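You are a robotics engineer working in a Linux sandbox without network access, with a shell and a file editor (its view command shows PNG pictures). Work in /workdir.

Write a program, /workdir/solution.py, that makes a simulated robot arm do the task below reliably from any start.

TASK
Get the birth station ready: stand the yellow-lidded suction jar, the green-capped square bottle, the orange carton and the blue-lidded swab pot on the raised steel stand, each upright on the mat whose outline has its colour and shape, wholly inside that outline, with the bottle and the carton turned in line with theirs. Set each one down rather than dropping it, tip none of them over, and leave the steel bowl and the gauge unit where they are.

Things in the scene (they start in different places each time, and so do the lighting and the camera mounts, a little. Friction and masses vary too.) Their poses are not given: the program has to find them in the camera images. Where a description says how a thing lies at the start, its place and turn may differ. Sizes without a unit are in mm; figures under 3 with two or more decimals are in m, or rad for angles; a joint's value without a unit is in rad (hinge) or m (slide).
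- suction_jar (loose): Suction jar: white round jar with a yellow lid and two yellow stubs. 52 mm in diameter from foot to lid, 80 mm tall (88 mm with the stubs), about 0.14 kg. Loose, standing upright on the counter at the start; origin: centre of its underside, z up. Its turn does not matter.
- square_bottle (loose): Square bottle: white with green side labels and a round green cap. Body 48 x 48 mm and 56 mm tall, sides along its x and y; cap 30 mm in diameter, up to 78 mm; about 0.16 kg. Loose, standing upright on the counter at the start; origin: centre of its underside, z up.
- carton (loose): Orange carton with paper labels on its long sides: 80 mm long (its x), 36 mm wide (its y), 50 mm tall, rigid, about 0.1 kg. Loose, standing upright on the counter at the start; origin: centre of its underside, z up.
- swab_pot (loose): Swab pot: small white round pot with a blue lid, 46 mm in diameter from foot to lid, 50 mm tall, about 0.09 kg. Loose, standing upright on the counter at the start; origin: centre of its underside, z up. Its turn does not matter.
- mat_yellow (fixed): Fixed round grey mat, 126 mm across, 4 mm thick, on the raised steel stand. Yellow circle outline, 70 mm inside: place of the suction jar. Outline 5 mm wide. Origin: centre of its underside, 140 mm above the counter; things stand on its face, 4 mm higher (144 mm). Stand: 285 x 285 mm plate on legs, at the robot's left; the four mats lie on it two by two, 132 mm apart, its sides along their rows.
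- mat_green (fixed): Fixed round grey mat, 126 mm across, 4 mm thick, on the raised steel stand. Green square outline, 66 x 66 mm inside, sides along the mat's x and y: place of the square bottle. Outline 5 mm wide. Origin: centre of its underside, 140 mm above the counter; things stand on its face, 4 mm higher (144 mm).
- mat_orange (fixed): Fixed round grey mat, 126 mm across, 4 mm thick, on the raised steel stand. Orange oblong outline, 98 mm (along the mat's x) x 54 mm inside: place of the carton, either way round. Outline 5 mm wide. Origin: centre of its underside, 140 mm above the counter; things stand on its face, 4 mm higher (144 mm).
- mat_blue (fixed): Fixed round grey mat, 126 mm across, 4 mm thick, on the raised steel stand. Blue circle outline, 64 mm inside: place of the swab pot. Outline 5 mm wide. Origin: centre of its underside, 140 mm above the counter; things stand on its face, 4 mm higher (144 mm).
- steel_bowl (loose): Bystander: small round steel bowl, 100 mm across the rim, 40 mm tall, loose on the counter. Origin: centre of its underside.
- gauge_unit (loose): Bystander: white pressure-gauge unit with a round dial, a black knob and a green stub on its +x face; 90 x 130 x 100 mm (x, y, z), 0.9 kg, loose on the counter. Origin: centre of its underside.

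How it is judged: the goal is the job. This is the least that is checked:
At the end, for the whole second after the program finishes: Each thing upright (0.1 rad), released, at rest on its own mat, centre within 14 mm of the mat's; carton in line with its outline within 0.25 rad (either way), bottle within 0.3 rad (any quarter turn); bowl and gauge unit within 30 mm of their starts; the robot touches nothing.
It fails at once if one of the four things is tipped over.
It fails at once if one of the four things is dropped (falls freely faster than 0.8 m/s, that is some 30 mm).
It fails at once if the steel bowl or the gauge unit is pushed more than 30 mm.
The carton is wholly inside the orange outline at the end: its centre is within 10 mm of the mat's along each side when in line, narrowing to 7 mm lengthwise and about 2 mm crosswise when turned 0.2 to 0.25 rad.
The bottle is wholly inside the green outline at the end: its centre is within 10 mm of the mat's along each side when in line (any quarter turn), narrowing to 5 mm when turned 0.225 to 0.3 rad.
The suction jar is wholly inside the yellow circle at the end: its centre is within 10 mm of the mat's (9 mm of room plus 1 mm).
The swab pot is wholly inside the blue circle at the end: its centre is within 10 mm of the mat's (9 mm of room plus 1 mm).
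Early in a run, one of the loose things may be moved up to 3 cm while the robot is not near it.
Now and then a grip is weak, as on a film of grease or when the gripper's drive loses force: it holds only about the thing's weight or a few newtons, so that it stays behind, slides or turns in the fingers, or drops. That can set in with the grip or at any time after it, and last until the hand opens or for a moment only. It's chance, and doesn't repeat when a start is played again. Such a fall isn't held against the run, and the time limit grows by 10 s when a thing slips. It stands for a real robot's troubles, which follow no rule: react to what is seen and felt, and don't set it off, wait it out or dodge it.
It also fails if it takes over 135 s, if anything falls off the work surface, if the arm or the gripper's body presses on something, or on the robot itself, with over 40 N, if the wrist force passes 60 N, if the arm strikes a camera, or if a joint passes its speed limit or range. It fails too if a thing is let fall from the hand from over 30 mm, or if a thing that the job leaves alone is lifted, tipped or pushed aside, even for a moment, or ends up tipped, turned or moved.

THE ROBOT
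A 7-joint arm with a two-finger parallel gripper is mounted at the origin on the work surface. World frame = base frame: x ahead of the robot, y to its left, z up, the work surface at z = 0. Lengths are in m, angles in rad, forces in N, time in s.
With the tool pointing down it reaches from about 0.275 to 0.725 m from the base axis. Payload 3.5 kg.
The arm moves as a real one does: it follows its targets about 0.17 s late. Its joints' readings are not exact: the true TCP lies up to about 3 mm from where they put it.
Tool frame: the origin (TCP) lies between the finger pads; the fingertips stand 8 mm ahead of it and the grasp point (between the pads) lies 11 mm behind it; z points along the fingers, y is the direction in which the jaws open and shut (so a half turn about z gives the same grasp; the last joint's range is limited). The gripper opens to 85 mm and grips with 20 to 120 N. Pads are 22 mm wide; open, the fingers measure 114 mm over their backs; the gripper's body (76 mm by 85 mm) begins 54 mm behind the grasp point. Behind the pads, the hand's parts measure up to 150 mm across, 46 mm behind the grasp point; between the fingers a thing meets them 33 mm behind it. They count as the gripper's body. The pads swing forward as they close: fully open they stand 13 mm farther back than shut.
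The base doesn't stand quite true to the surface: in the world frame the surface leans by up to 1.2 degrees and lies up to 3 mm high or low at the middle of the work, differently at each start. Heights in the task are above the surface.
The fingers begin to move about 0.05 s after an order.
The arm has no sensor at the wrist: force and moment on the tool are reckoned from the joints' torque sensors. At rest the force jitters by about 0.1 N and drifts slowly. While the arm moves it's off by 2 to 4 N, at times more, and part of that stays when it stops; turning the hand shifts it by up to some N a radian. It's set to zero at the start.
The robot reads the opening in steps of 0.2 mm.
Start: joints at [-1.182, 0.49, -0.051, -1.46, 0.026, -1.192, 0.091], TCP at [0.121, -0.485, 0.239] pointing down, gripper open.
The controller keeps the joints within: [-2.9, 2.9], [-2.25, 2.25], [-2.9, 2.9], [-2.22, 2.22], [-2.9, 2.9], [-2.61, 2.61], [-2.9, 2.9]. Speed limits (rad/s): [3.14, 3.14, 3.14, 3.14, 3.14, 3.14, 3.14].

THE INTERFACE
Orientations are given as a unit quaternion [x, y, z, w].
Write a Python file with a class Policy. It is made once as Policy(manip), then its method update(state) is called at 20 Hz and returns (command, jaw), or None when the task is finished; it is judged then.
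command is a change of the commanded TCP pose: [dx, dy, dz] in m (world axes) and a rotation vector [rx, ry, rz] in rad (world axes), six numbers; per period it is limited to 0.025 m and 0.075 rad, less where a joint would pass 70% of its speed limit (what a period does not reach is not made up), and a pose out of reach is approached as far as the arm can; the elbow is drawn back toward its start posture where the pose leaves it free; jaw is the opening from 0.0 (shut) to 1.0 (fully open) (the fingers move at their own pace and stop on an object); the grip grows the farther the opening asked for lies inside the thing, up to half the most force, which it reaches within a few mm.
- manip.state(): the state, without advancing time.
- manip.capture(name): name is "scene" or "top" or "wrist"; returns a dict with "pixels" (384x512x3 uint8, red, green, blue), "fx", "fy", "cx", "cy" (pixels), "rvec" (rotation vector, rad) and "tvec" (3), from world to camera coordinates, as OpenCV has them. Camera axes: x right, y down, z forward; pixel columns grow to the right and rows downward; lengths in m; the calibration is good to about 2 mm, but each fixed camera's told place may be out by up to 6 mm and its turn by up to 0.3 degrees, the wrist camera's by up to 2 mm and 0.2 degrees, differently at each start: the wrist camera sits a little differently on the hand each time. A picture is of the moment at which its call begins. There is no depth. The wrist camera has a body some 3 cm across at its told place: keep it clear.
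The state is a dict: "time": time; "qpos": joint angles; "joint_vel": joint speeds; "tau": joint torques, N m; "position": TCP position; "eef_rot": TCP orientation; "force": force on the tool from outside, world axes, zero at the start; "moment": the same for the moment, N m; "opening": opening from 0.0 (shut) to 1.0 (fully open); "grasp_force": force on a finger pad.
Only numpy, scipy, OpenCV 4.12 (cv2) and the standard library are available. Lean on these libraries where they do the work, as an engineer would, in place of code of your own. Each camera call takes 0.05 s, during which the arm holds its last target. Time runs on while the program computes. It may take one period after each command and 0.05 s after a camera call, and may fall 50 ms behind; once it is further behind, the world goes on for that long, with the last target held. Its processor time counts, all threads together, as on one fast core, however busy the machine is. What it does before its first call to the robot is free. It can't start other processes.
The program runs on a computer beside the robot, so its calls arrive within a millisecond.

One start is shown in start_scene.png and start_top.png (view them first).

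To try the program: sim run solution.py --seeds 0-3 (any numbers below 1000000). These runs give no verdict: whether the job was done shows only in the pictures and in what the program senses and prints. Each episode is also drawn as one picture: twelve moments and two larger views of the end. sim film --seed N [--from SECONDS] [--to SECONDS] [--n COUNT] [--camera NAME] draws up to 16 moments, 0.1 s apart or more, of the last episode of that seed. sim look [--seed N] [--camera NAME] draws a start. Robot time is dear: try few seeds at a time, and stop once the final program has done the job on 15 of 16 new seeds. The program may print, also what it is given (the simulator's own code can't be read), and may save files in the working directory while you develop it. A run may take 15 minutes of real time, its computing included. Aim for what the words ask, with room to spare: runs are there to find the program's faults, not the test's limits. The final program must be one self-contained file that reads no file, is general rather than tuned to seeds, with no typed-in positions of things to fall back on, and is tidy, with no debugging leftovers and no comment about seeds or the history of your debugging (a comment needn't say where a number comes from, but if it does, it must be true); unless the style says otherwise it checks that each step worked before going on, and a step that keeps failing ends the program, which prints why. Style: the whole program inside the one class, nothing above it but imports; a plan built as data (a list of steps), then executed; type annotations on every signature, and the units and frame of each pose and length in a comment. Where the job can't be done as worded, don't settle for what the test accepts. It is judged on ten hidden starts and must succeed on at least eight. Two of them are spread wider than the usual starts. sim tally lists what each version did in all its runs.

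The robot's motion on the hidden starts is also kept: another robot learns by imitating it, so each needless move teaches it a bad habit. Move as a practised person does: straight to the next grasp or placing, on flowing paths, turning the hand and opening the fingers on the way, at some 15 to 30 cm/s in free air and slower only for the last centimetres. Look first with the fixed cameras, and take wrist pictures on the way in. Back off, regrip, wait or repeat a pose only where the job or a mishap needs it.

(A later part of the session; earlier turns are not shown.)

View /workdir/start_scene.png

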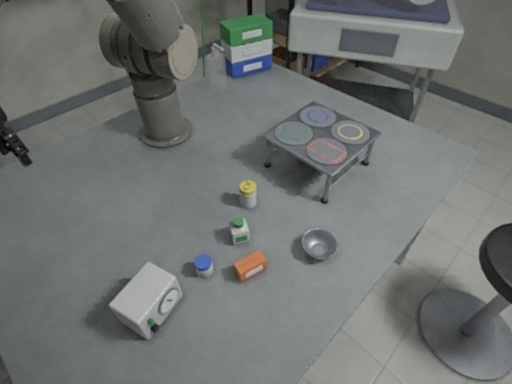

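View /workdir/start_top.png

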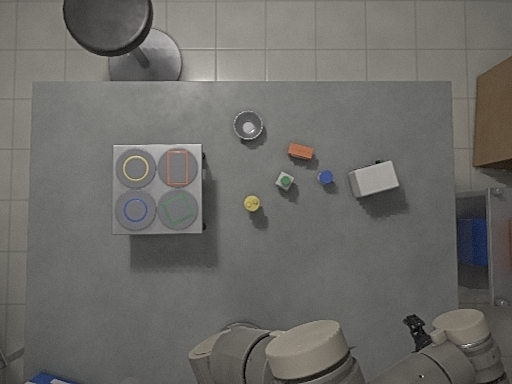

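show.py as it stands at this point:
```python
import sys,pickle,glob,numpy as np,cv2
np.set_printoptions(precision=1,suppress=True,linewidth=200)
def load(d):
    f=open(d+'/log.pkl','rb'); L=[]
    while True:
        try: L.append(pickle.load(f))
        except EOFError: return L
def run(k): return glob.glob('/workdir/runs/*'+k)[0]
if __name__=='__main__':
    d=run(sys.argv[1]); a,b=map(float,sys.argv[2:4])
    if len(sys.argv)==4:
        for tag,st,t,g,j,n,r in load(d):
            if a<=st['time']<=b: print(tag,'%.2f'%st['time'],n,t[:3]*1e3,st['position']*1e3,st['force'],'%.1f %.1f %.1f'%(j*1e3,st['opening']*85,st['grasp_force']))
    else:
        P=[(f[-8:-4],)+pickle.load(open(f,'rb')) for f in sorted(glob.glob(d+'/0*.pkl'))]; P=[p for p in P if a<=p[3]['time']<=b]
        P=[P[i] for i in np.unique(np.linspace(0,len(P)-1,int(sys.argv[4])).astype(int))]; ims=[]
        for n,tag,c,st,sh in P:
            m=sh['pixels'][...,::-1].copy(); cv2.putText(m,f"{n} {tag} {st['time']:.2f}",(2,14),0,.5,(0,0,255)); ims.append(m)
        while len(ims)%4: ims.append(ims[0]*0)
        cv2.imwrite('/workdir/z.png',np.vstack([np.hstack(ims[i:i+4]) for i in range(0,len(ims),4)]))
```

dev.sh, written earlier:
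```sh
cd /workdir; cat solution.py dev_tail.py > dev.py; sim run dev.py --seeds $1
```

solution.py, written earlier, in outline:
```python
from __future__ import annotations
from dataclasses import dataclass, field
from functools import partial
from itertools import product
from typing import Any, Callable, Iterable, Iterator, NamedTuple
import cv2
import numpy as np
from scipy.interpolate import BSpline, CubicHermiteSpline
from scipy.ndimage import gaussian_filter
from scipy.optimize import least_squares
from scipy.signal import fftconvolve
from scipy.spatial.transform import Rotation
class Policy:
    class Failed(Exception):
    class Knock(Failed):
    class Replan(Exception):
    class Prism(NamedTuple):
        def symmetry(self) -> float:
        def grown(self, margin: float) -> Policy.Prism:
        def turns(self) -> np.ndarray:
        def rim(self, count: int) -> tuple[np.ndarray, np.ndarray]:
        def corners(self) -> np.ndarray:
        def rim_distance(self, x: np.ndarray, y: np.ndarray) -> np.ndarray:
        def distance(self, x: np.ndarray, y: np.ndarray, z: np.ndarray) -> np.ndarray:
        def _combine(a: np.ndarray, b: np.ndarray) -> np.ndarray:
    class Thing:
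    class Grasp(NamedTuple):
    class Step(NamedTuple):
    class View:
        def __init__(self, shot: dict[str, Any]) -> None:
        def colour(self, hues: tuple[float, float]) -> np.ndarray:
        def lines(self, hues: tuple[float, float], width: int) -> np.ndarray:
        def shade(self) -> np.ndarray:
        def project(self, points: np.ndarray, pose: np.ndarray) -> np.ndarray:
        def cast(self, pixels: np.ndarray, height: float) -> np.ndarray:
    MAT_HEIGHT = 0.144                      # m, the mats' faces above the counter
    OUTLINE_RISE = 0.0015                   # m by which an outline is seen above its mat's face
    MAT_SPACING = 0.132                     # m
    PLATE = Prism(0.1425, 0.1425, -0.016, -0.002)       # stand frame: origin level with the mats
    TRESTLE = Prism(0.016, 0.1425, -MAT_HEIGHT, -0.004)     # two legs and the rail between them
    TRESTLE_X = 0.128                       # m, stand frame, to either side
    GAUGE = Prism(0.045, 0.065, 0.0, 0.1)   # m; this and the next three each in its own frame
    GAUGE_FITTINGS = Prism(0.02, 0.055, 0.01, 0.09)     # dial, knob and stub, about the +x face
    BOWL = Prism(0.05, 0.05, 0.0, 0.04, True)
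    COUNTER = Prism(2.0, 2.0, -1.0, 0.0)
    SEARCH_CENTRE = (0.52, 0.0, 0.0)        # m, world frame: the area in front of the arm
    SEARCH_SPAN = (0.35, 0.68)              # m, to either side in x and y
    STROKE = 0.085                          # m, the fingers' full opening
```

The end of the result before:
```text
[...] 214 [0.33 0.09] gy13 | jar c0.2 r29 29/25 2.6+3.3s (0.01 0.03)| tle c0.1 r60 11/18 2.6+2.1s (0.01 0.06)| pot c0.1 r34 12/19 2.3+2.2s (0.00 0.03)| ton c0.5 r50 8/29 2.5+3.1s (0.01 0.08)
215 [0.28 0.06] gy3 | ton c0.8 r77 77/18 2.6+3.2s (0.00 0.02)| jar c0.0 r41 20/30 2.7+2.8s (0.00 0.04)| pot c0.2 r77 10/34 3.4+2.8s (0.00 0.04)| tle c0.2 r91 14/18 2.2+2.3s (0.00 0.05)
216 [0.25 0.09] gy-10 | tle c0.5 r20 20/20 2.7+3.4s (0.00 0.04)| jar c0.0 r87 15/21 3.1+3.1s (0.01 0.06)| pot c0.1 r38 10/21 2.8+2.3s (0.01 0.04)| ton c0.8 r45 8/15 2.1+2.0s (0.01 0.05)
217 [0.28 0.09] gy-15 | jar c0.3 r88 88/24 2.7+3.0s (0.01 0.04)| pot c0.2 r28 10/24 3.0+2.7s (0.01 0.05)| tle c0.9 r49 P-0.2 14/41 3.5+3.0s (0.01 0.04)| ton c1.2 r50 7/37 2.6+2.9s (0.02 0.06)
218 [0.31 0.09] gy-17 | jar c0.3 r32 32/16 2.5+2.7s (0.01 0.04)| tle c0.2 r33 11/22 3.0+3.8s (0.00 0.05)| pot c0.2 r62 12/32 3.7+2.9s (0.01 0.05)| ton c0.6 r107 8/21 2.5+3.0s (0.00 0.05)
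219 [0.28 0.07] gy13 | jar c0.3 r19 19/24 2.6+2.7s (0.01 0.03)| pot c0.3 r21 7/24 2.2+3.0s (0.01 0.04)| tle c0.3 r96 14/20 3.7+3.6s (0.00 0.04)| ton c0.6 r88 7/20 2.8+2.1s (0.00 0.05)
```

```bash
cd /workdir && python3 -c "import solution" && wc -l solution.py && cp solution.py final_a.py && (OMP_NUM_THREADS=1 timeout 1500 python3 t5.py > t5.out 2>&1; wc -l t5.out; grep -vc "|" t5.out; grep -iE "fail|error|no room|not seen|Traceback|no free" t5.out | head)
```

```bash
cd /workdir && sim run solution.py --seeds 300-303 2>&1
```

```text
1202 solution.py
132 t5.out
0
```

```text
seed 300: ran (29.37 s, 0.77 s of it while the program computed)
  peaks (forces smoothed over 0.04 s; joint_speed as a share of its limit): {'wrist_N': 17.4, 'joint_speed': 0.59}
  printed:
    7.6 s, square bottle: on its mat, 6.3 mm to spare
    14.0 s, suction jar: on its mat, 6.6 mm to spare
    21.1 s, swab pot: on its mat, 6.0 mm to spare
    27.2 s, carton: on its mat, 2.4 mm to spare
    All four things stand on their mats.
seed 301: ran (30.43 s, 0.83 s of it while the program computed)
  peaks (forces smoothed over 0.04 s; joint_speed as a share of its limit): {'wrist_N': 13.69, 'joint_speed': 0.34}
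  printed:
    7.8 s, suction jar: on its mat, 6.4 mm to spare
    15.7 s, square bottle: on its mat, 6.8 mm to spare
    21.9 s, swab pot: on its mat, 6.1 mm to spare
    28.2 s, carton: on its mat, 9.0 mm to spare
    All four things stand on their mats.
seed 302: ran (29.99 s, 0.94 s of it while the program computed)
  peaks (forces smoothed over 0.04 s; joint_speed as a share of its limit): {'wrist_N': 12.98, 'joint_speed': 0.45}
  printed:
    8.0 s, swab pot: on its mat, 7.3 mm to spare
    14.4 s, square bottle: on its mat, 6.8 mm to spare
    21.7 s, suction jar: on its mat, 7.3 mm to spare
    27.8 s, carton: on its mat, 9.0 mm to spare
    All four things stand on their mats.
seed 303: ran (31.55 s, 0.95 s of it while the program computed)
  peaks (forces smoothed over 0.04 s; joint_speed as a share of its limit): {'wrist_N': 16.3, 'joint_speed': 0.45}
  printed:
    8.1 s, swab pot: on its mat, 6.5 mm to spare
    15.3 s, suction jar: on its mat, 7.7 mm to spare
    21.7 s, carton: on its mat, 8.1 mm to spare
    29.4 s, square bottle: on its mat, 6.0 mm to spare
    All four things stand on their mats.
seed 300 drawn, picture: /workdir/pics/film_46_300.png
seed 301 drawn, picture: /workdir/pics/film_46_301.png
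seed 302 drawn, picture: /workdir/pics/film_46_302.png
seed 303 drawn, picture: /workdir/pics/film_46_303.png
4 run
```

View /workdir/pics/film_46_300.png

```bash
cd /workdir && cat > ends.py <<'E'
import sys,glob,cv2,numpy as np
ims=[cv2.imread(sorted(glob.glob(f'pics/film_*_{s}.png'),key=lambda f:int(f.split('_')[1]))[-1])[675:] for s in sys.argv[1:]]
while len(ims)%2: ims.append(ims[0]*0)
cv2.imwrite('z.png',np.vstack([np.hstack(ims[i:i+2]) for i in range(0,len(ims),2)]))
E
python3 ends.py 300 301 302 303; sim film --seed 300 --from 26.2 --to 29.3 --n 8 --camera wrist
```

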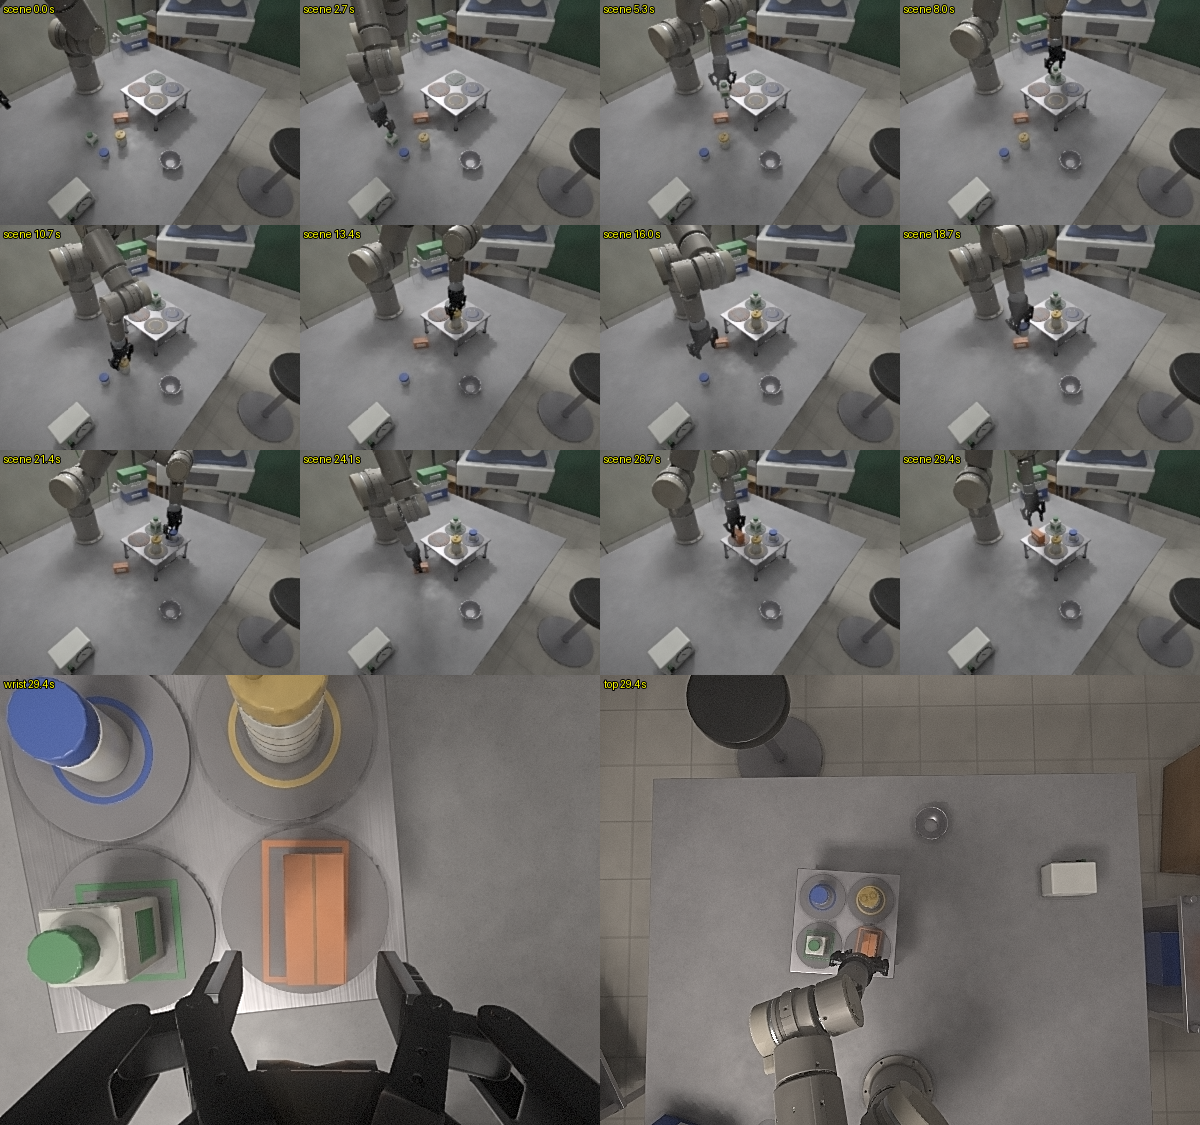

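```text
picture: /workdir/pics/part_1_300.png
```

```bash
cd /workdir && sim film --seed 300 --from 24.2 --to 27.6 --n 16 --camera wrist
```

View /workdir/z.png

```text
picture: /workdir/pics/part_2_300.png
```

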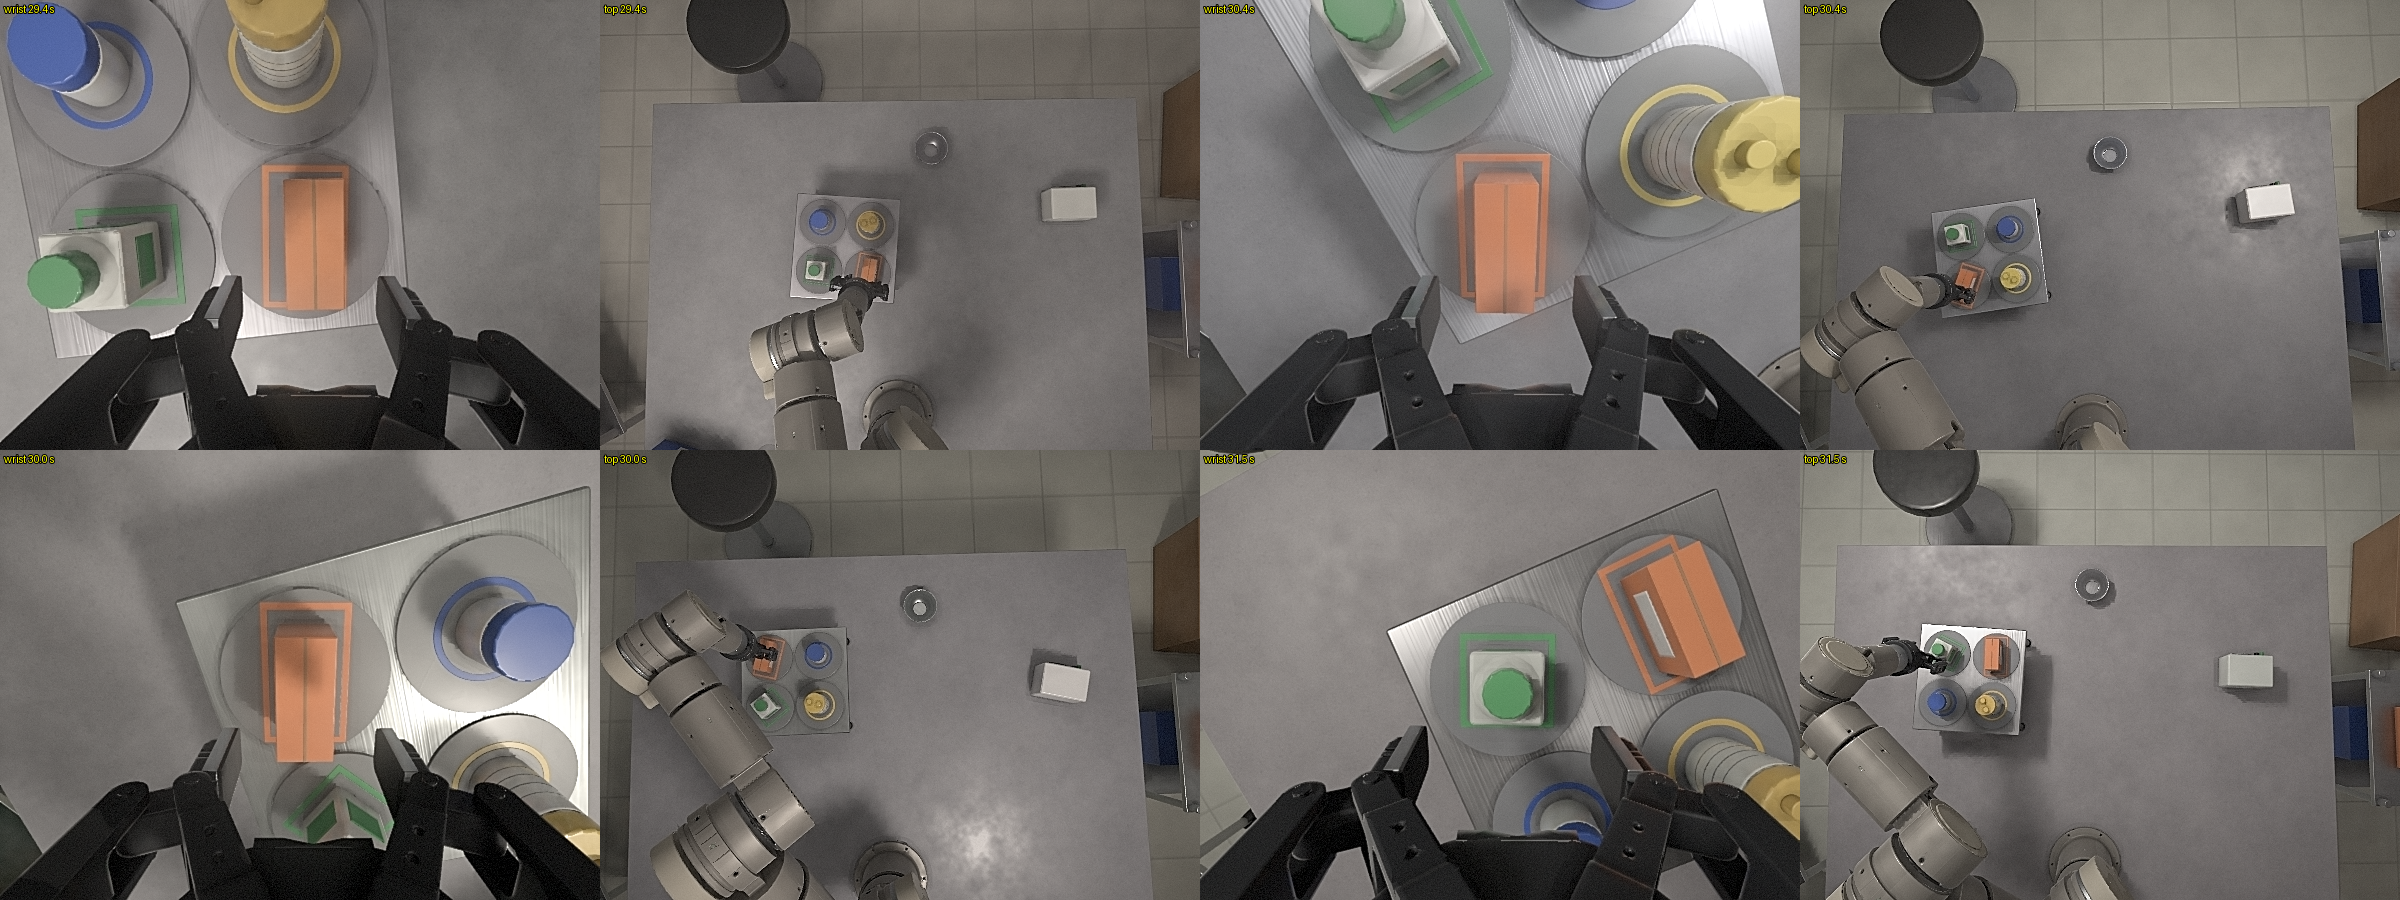

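```bash
cd /workdir && bash dev.sh 300 2>&1 | grep -E "runs|carton"; d=$(ls runs | tail -1); python3 - $d <<'E'
import sys
from show import *
from scipy.spatial.transform import Rotation as R
L=load(run(sys.argv[1]))
for tag,st,t,g,j,n,r in L:
    if tag in('carton_carry','carton_release'): print('%.2f'%st['time'],n,'goal',g[:3]*1e3,'tgt',t[:3]*1e3,np.degrees(t[3:]),'pos',st['position']*1e3,st['force'],np.round(st['qpos'],2).tolist())
E
```

```text
    /workdir/runs/1799221114647708814
       24.97 carton_grip hand [ 0.414 -0.075  0.025 -2.287 -0.    -0.   ] cost 2.3 held [-3.2 -0.  16.5] n 9 0 ('off', array([-1.4, -1.7,  1.4]))
       28.17 carton_carry hand [ 0.421  0.073  0.17  -0.186 -0.    -0.   ] cost 2.3 held [-3.2  1.  16.5] n 9 6 dz 5.8
    28.4 s, carton: on its mat, 7.3 mm to spare
       28.42 carton_inspect hand [ 0.421  0.073  0.17  -0.186 -0.    -0.   ] cost 2.3 held [-3.2  1.  16.5] n 1 6 ('err', array([-0. ,  1.1,  4.6]), 0.9)
24.97 104 goal [417.1  73.7 168.4] tgt [413.6 -75.   25.9] [-131.   -0.   -0.] pos [411.4 -76.2  24.7] [-3.7  5.  23.5] [0.14, 0.8, -0.29, -1.81, 0.38, -0.58, 1.9]
25.02 105 goal [420.4  74.2 167.8] tgt [413.8 -75.   31.9] [-131.   -0.   -0.] pos [411.5 -76.3  24.7] [-1.8  2.3 21. ] [0.14, 0.8, -0.29, -1.81, 0.38, -0.58, 1.9]
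25.12 105 goal [420.4  74.2 167.8] tgt [413.8 -75.   37.1] [-131.   -0.   -0.] pos [411.5 -76.3  24.8] [-1.2 -0.5 10. ] [0.14, 0.8, -0.29, -1.82, 0.37, -0.58, 1.91]
25.17 105 goal [420.4  74.2 167.8] tgt [413.9 -74.9  43.8] [-131.   -0.   -0.] pos [411.3 -76.1  24.9] [-0.6 -0.1 -0.6] [0.14, 0.8, -0.28, -1.82, 0.37, -0.58, 1.91]
25.22 106 goal [420.4  74.2 167.8] tgt [414.2 -74.9  61.8] [-131.   -0.   -0.] pos [410.9 -75.7  26.4] [-1.4 -1.8 -1.1] [0.14, 0.8, -0.28, -1.82, 0.37, -0.59, 1.92]
25.32 106 goal [420.4  74.2 167.8] tgt [414.3 -74.9  72.9] [-131.   -0.   -0.] pos [410.2 -75.1  34.5] [-1.9 -0.9 -0.7] [0.14, 0.78, -0.29, -1.82, 0.36, -0.6, 1.92]
25.37 106 goal [420.4  74.2 167.8] tgt [414.4 -74.9  83.7] [-131.   -0.   -0.] pos [409.8 -74.9  39.5] [-1.1 -0.4 -3.2] [0.14, 0.77, -0.29, -1.82, 0.35, -0.62, 1.93]
25.42 107 goal [420.4  74.2 167.8] tgt [414.6 -74.9 101.5] [-126.7   -0.    -0. ] pos [409.3 -74.9  47.2] [-1.7  0.1 -3.3] [0.15, 0.75, -0.3, -1.81, 0.34, -0.64, 1.94]
25.52 107 goal [420.4  74.2 167.8] tgt [414.7 -74.8 108.8] [-123.9   -0.    -0. ] pos [412.  -75.2  67.7] [ 0.2 -1.8 -0.1] [0.16, 0.71, -0.31, -1.8, 0.33, -0.68, 1.95]
25.57 107 goal [420.4  74.2 167.8] tgt [414.8 -74.8 115.4] [-121.1   -0.    -0. ] pos [412.8 -75.3  76.1] [ 0.2 -1.6 -1.2] [0.16, 0.7, -0.31, -1.8, 0.32, -0.7, 1.95]
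25.62 108 goal [420.4  74.2 167.8] tgt [414.9 -74.6 127.2] [-115.5   -0.    -0. ] pos [412.3 -75.3  85. ] [-0.7 -1.  -2. ] [0.17, 0.68, -0.31, -1.8, 0.3, -0.72, 1.94]
25.72 108 goal [420.4  74.2 167.8] tgt [415.  -74.3 132.7] [-112.7   -0.    -0. ] pos [413.3 -76.  103.3] [-1.  -1.3  0.2] [0.16, 0.64, -0.31, -1.79, 0.27, -0.75, 1.9]
25.77 108 goal [420.4  74.2 167.8] tgt [415.2 -73.7 137.9] [-109.8   -0.    -0. ] pos [413.8 -75.3 109.5] [-0.4 -0.5 -0.5] [0.16, 0.62, -0.3, -1.79, 0.25, -0.77, 1.87]
25.82 109 goal [420.4  74.2 167.8] tgt [415.4 -72.  147.6] [-104.1   -0.    -0. ] pos [413.1 -75.1 115.3] [-0.9 -0.4 -1.4] [0.16, 0.61, -0.29, -1.79, 0.24, -0.78, 1.84]
25.92 109 goal [420.4  74.2 167.8] tgt [415.5 -70.9 152.3] [-101.3   -0.    -0. ] pos [413.5 -74.4 128.2] [-0.9 -2.1  0. ] [0.15, 0.57, -0.28, -1.79, 0.2, -0.81, 1.77]
25.97 109 goal [420.4  74.2 167.8] tgt [415.6 -69.6 156.7] [-98.4  -0.   -0. ] pos [413.9 -74.  133.1] [ 0.2 -1.8 -1.7] [0.14, 0.56, -0.27, -1.79, 0.19, -0.82, 1.74]
26.02 110 goal [420.4  74.2 167.8] tgt [415.9 -66.3 165.1] [-92.7  -0.   -0. ] pos [413.5 -73.6 137.8] [-0.7 -2.2 -2. ] [0.14, 0.55, -0.26, -1.79, 0.18, -0.83, 1.71]
26.12 110 goal [420.4  74.2 167.8] tgt [416.  -64.3 169.1] [-89.9  -0.   -0. ] pos [414.  -71.6 148.5] [-0.4 -1.1  0.5] [0.13, 0.52, -0.24, -1.79, 0.15, -0.86, 1.63]
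26.17 110 goal [420.4  74.2 167.8] tgt [416.1 -62.1 172.9] [-87.  -0.  -0.] pos [414.4 -70.5 152.7] [-0.6 -1.1 -1.8] [0.13, 0.5, -0.23, -1.79, 0.14, -0.87, 1.6]
26.22 111 goal [420.4  74.2 167.8] tgt [416.4 -57.1 179.8] [-81.3  -0.   -0. ] pos [414.2 -69.5 156.7] [-0.5 -3.  -2. ] [0.12, 0.49, -0.22, -1.79, 0.13, -0.88, 1.56]
26.32 111 goal [420.4  74.2 167.8] tgt [416.6 -54.2 183. ] [-78.5  -0.   -0. ] pos [414.7 -65.6 165.8] [-0.3 -2.4 -1.5] [0.12, 0.47, -0.19, -1.79, 0.11, -0.9, 1.49]
26.37 111 goal [420.4  74.2 167.8] tgt [416.8 -51.2 186. ] [-75.6  -0.   -0. ] pos [415.1 -63.8 169.3] [ 0.6 -0.7 -1.9] [0.12, 0.46, -0.18, -1.79, 0.1, -0.91, 1.45]
26.42 112 goal [420.4  74.2 167.8] tgt [417.1 -44.5 191.2] [-69.9  -0.   -0. ] pos [415.  -62.  172.7] [ 0.6 -3.4 -0.3] [0.11, 0.45, -0.17, -1.79, 0.09, -0.92, 1.41]
26.52 112 goal [420.4  74.2 167.8] tgt [417.3 -40.9 193.4] [-67.  -0.  -0.] pos [416.  -56.2 180.4] [ 0.  -2.3 -0.6] [0.11, 0.43, -0.15, -1.79, 0.08, -0.93, 1.34]
26.57 112 goal [420.4  74.2 167.8] tgt [417.4 -37.2 195.5] [-64.1  -0.   -0. ] pos [416.4 -53.7 183.3] [ 0.9 -1.3 -2.4] [0.11, 0.42, -0.14, -1.79, 0.07, -0.94, 1.31]
26.62 113 goal [420.4  74.2 167.8] tgt [417.8 -29.3 198.9] [-58.4  -0.   -0. ] pos [416.6 -51.2 186. ] [ 0.6 -1.6 -1.9] [0.11, 0.41, -0.13, -1.79, 0.06, -0.95, 1.27]
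26.72 113 goal [420.4  74.2 167.8] tgt [418.  -25.2 200.3] [-55.6  -0.   -0. ] pos [418.4 -44.  192.1] [ 0.7 -1.1 -0.7] [0.11, 0.39, -0.11, -1.79, 0.05, -0.96, 1.19]
26.77 113 goal [420.4  74.2 167.8] tgt [418.2 -21.  201.5] [-52.7  -0.   -0. ] pos [418.6 -41.3 194.2] [ 0.7 -2.6 -1.6] [0.11, 0.39, -0.1, -1.79, 0.05, -0.97, 1.16]
26.82 114 goal [420.4  74.2 167.8] tgt [418.4 -12.4 203.3] [-47.  -0.  -0.] pos [418.4 -38.2 195.9] [ 1.2 -2.  -1.5] [0.11, 0.38, -0.09, -1.79, 0.04, -0.97, 1.12]
26.92 114 goal [420.4  74.2 167.8] tgt [418.5  -7.9 204. ] [-44.2  -0.   -0. ] pos [418.6 -29.2 199.3] [-0.8 -2.3  0.6] [0.12, 0.37, -0.07, -1.79, 0.03, -0.98, 1.05]
26.97 114 goal [420.4  74.2 167.8] tgt [418.6  -3.3 204.5] [-41.3  -0.   -0. ] pos [418.8 -25.6 200.6] [ 0.6 -0.9 -0.1] [0.12, 0.36, -0.06, -1.79, 0.03, -0.98, 1.02]
27.02 115 goal [421.1  74.9 166.7] tgt [419.2   6.6 204.5] [-36.2  -0.   -0. ] pos [418.7 -22.  201.6] [ 1.5 -2.6 -0.8] [0.12, 0.36, -0.05, -1.8, 0.02, -0.99, 0.98]
27.12 115 goal [421.1  74.9 166.7] tgt [419.4  11.7 204.7] [-33.5  -0.   -0. ] pos [419.  -12.  203.4] [-0.2 -0.7 -1.6] [0.13, 0.35, -0.03, -1.8, 0.01, -0.99, 0.91]
27.17 115 goal [421.1  74.9 166.7] tgt [419.6  16.9 204.8] [-30.8  -0.   -0. ] pos [419.1  -8.1 204. ] [ 0.5 -1.5 -0.7] [0.14, 0.34, -0.03, -1.8, 0.01, -0.99, 0.88]
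27.22 116 goal [421.3  75.9 165.7] tgt [420.   28.5 204.4] [-25.1  -0.   -0. ] pos [419.2  -3.8 204.3] [ 0.7 -2.6 -1.1] [0.14, 0.34, -0.02, -1.81, 0.01, -0.99, 0.84]
27.32 116 goal [421.3  75.9 165.7] tgt [420.2  34.6 204.3] [-22.3  -0.   -0. ] pos [419.7   7.6 204.6] [ 1.7 -1.6  0.6] [0.15, 0.34, 0.0, -1.81, -0.0, -0.99, 0.78]
27.37 116 goal [421.3  75.9 165.7] tgt [420.4  41.  204.1] [-19.4  -0.   -0. ] pos [419.9  11.8 204.7] [ 1.2 -1.   0.2] [0.16, 0.33, 0.01, -1.81, -0.0, -0.99, 0.75]
27.42 117 goal [421.2  74.8 166.7] tgt [420.7  55.3 203.5] [-13.7  -0.   -0. ] pos [420.   16.5 204.7] [ 0.7 -2.6 -0.1] [0.16, 0.33, 0.02, -1.81, -0.01, -0.99, 0.72]
27.52 117 goal [421.2  74.8 166.7] tgt [420.9  62.5 202.4] [-11.4  -0.   -0. ] pos [420.4  29.8 204.4] [ 2.4 -0.3 -0.3] [0.18, 0.33, 0.04, -1.82, -0.02, -0.99, 0.65]
27.57 117 goal [421.2  74.8 166.7] tgt [421.   68.3 200.7] [-10.9  -0.   -0. ] pos [420.5  35.1 204.2] [ 0.7 -0.5  0.2] [0.18, 0.33, 0.04, -1.82, -0.02, -0.99, 0.62]
27.62 118 goal [421.2  73.9 168. ] tgt [421.2  74.2 195.3] [-10.7  -0.   -0. ] pos [420.6  40.8 204. ] [ 2.3 -2.9 -0.4] [0.19, 0.33, 0.05, -1.82, -0.02, -0.99, 0.59]
27.72 118 goal [421.2  73.9 168. ] tgt [421.2  74.3 189.9] [-10.7  -0.   -0. ] pos [420.6  56.4 202.9] [ 1.5  0.8 -0.6] [0.21, 0.33, 0.07, -1.82, -0.03, -0.99, 0.55]
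27.77 118 goal [421.2  73.9 168. ] tgt [421.2  74.2 183.4] [-10.6  -0.   -0. ] pos [421.4  61.8 202.4] [ 2.1 -1.6  1.7] [0.22, 0.33, 0.07, -1.82, -0.03, -0.99, 0.54]
27.82 119 goal [421.3  73.6 168.7] tgt [421.2  73.8 173.8] [-10.7  -0.   -0. ] pos [422.3  66.4 200.2] [ 0.8 -1.6  1.8] [0.23, 0.33, 0.07, -1.82, -0.03, -0.98, 0.53]
27.92 119 goal [421.3  73.6 168.7] tgt [421.2  73.8 170.8] [-10.8  -0.   -0. ] pos [422.1  72.4 190.4] [1.9 0.9 0.1] [0.24, 0.35, 0.07, -1.83, -0.03, -0.96, 0.53]
27.97 119 goal [421.3  73.6 168.7] tgt [421.2  73.7 168.9] [-10.8  -0.   -0. ] pos [421.4  73.2 185.4] [ 1.  -1.3 -0.2] [0.25, 0.36, 0.07, -1.84, -0.03, -0.95, 0.53]
28.02 120 goal [421.3  72.9 169.8] tgt [421.3  73.3 169.2] [-10.7  -0.   -0. ] pos [421.5  73.2 180.3] [ 2.4 -0.5 -0.3] [0.25, 0.37, 0.07, -1.84, -0.03, -0.93, 0.52]
28.12 120 goal [421.3  72.9 169.8] tgt [421.3  73.3 168.4] [-10.7  -0.   -0. ] pos [420.7  72.6 171.7] [ 0.8 -1.  -0.6] [0.26, 0.38, 0.06, -1.85, -0.03, -0.91, 0.52]
28.17 120 goal [421.3  72.9 169.8] tgt [421.3  73.3 169.6] [-10.7  -0.   -0. ] pos [420.4  72.8 169.6] [-2.8  0.3 13. ] [0.26, 0.39, 0.06, -1.85, -0.03, -0.91, 0.52]
28.22 120 goal [421.3  72.9 169.8] tgt [421.3  73.3 169.6] [-10.7  -0.   -0. ] pos [421.4  72.9 169.6] [0.4 0.  8.5] [0.26, 0.39, 0.05, -1.85, -0.03, -0.9, 0.52]
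28.27 120 goal [421.3  72.9 169.8] tgt [421.3  73.3 169.6] [-10.7  -0.   -0. ] pos [420.9  73.1 168.4] [0.5 0.4 1.3] [0.27, 0.39, 0.05, -1.85, -0.02, -0.9, 0.52]
28.32 120 goal [421.3  72.9 169.8] tgt [421.3  73.3 169.6] [-10.7  -0.   -0. ] pos [420.7  73.2 168. ] [ 1.  -0.3  1.8] [0.27, 0.39, 0.05, -1.85, -0.02, -0.9, 0.51]
28.37 120 goal [421.3  72.9 169.8] tgt [421.3  73.3 169.6] [-10.7  -0.   -0. ] pos [420.3  73.2 168. ] [ 0.2 -0.1  1. ] [0.27, 0.39, 0.04, -1.85, -0.02, -0.9, 0.51]
```

View /workdir/pics/part_2_300.png

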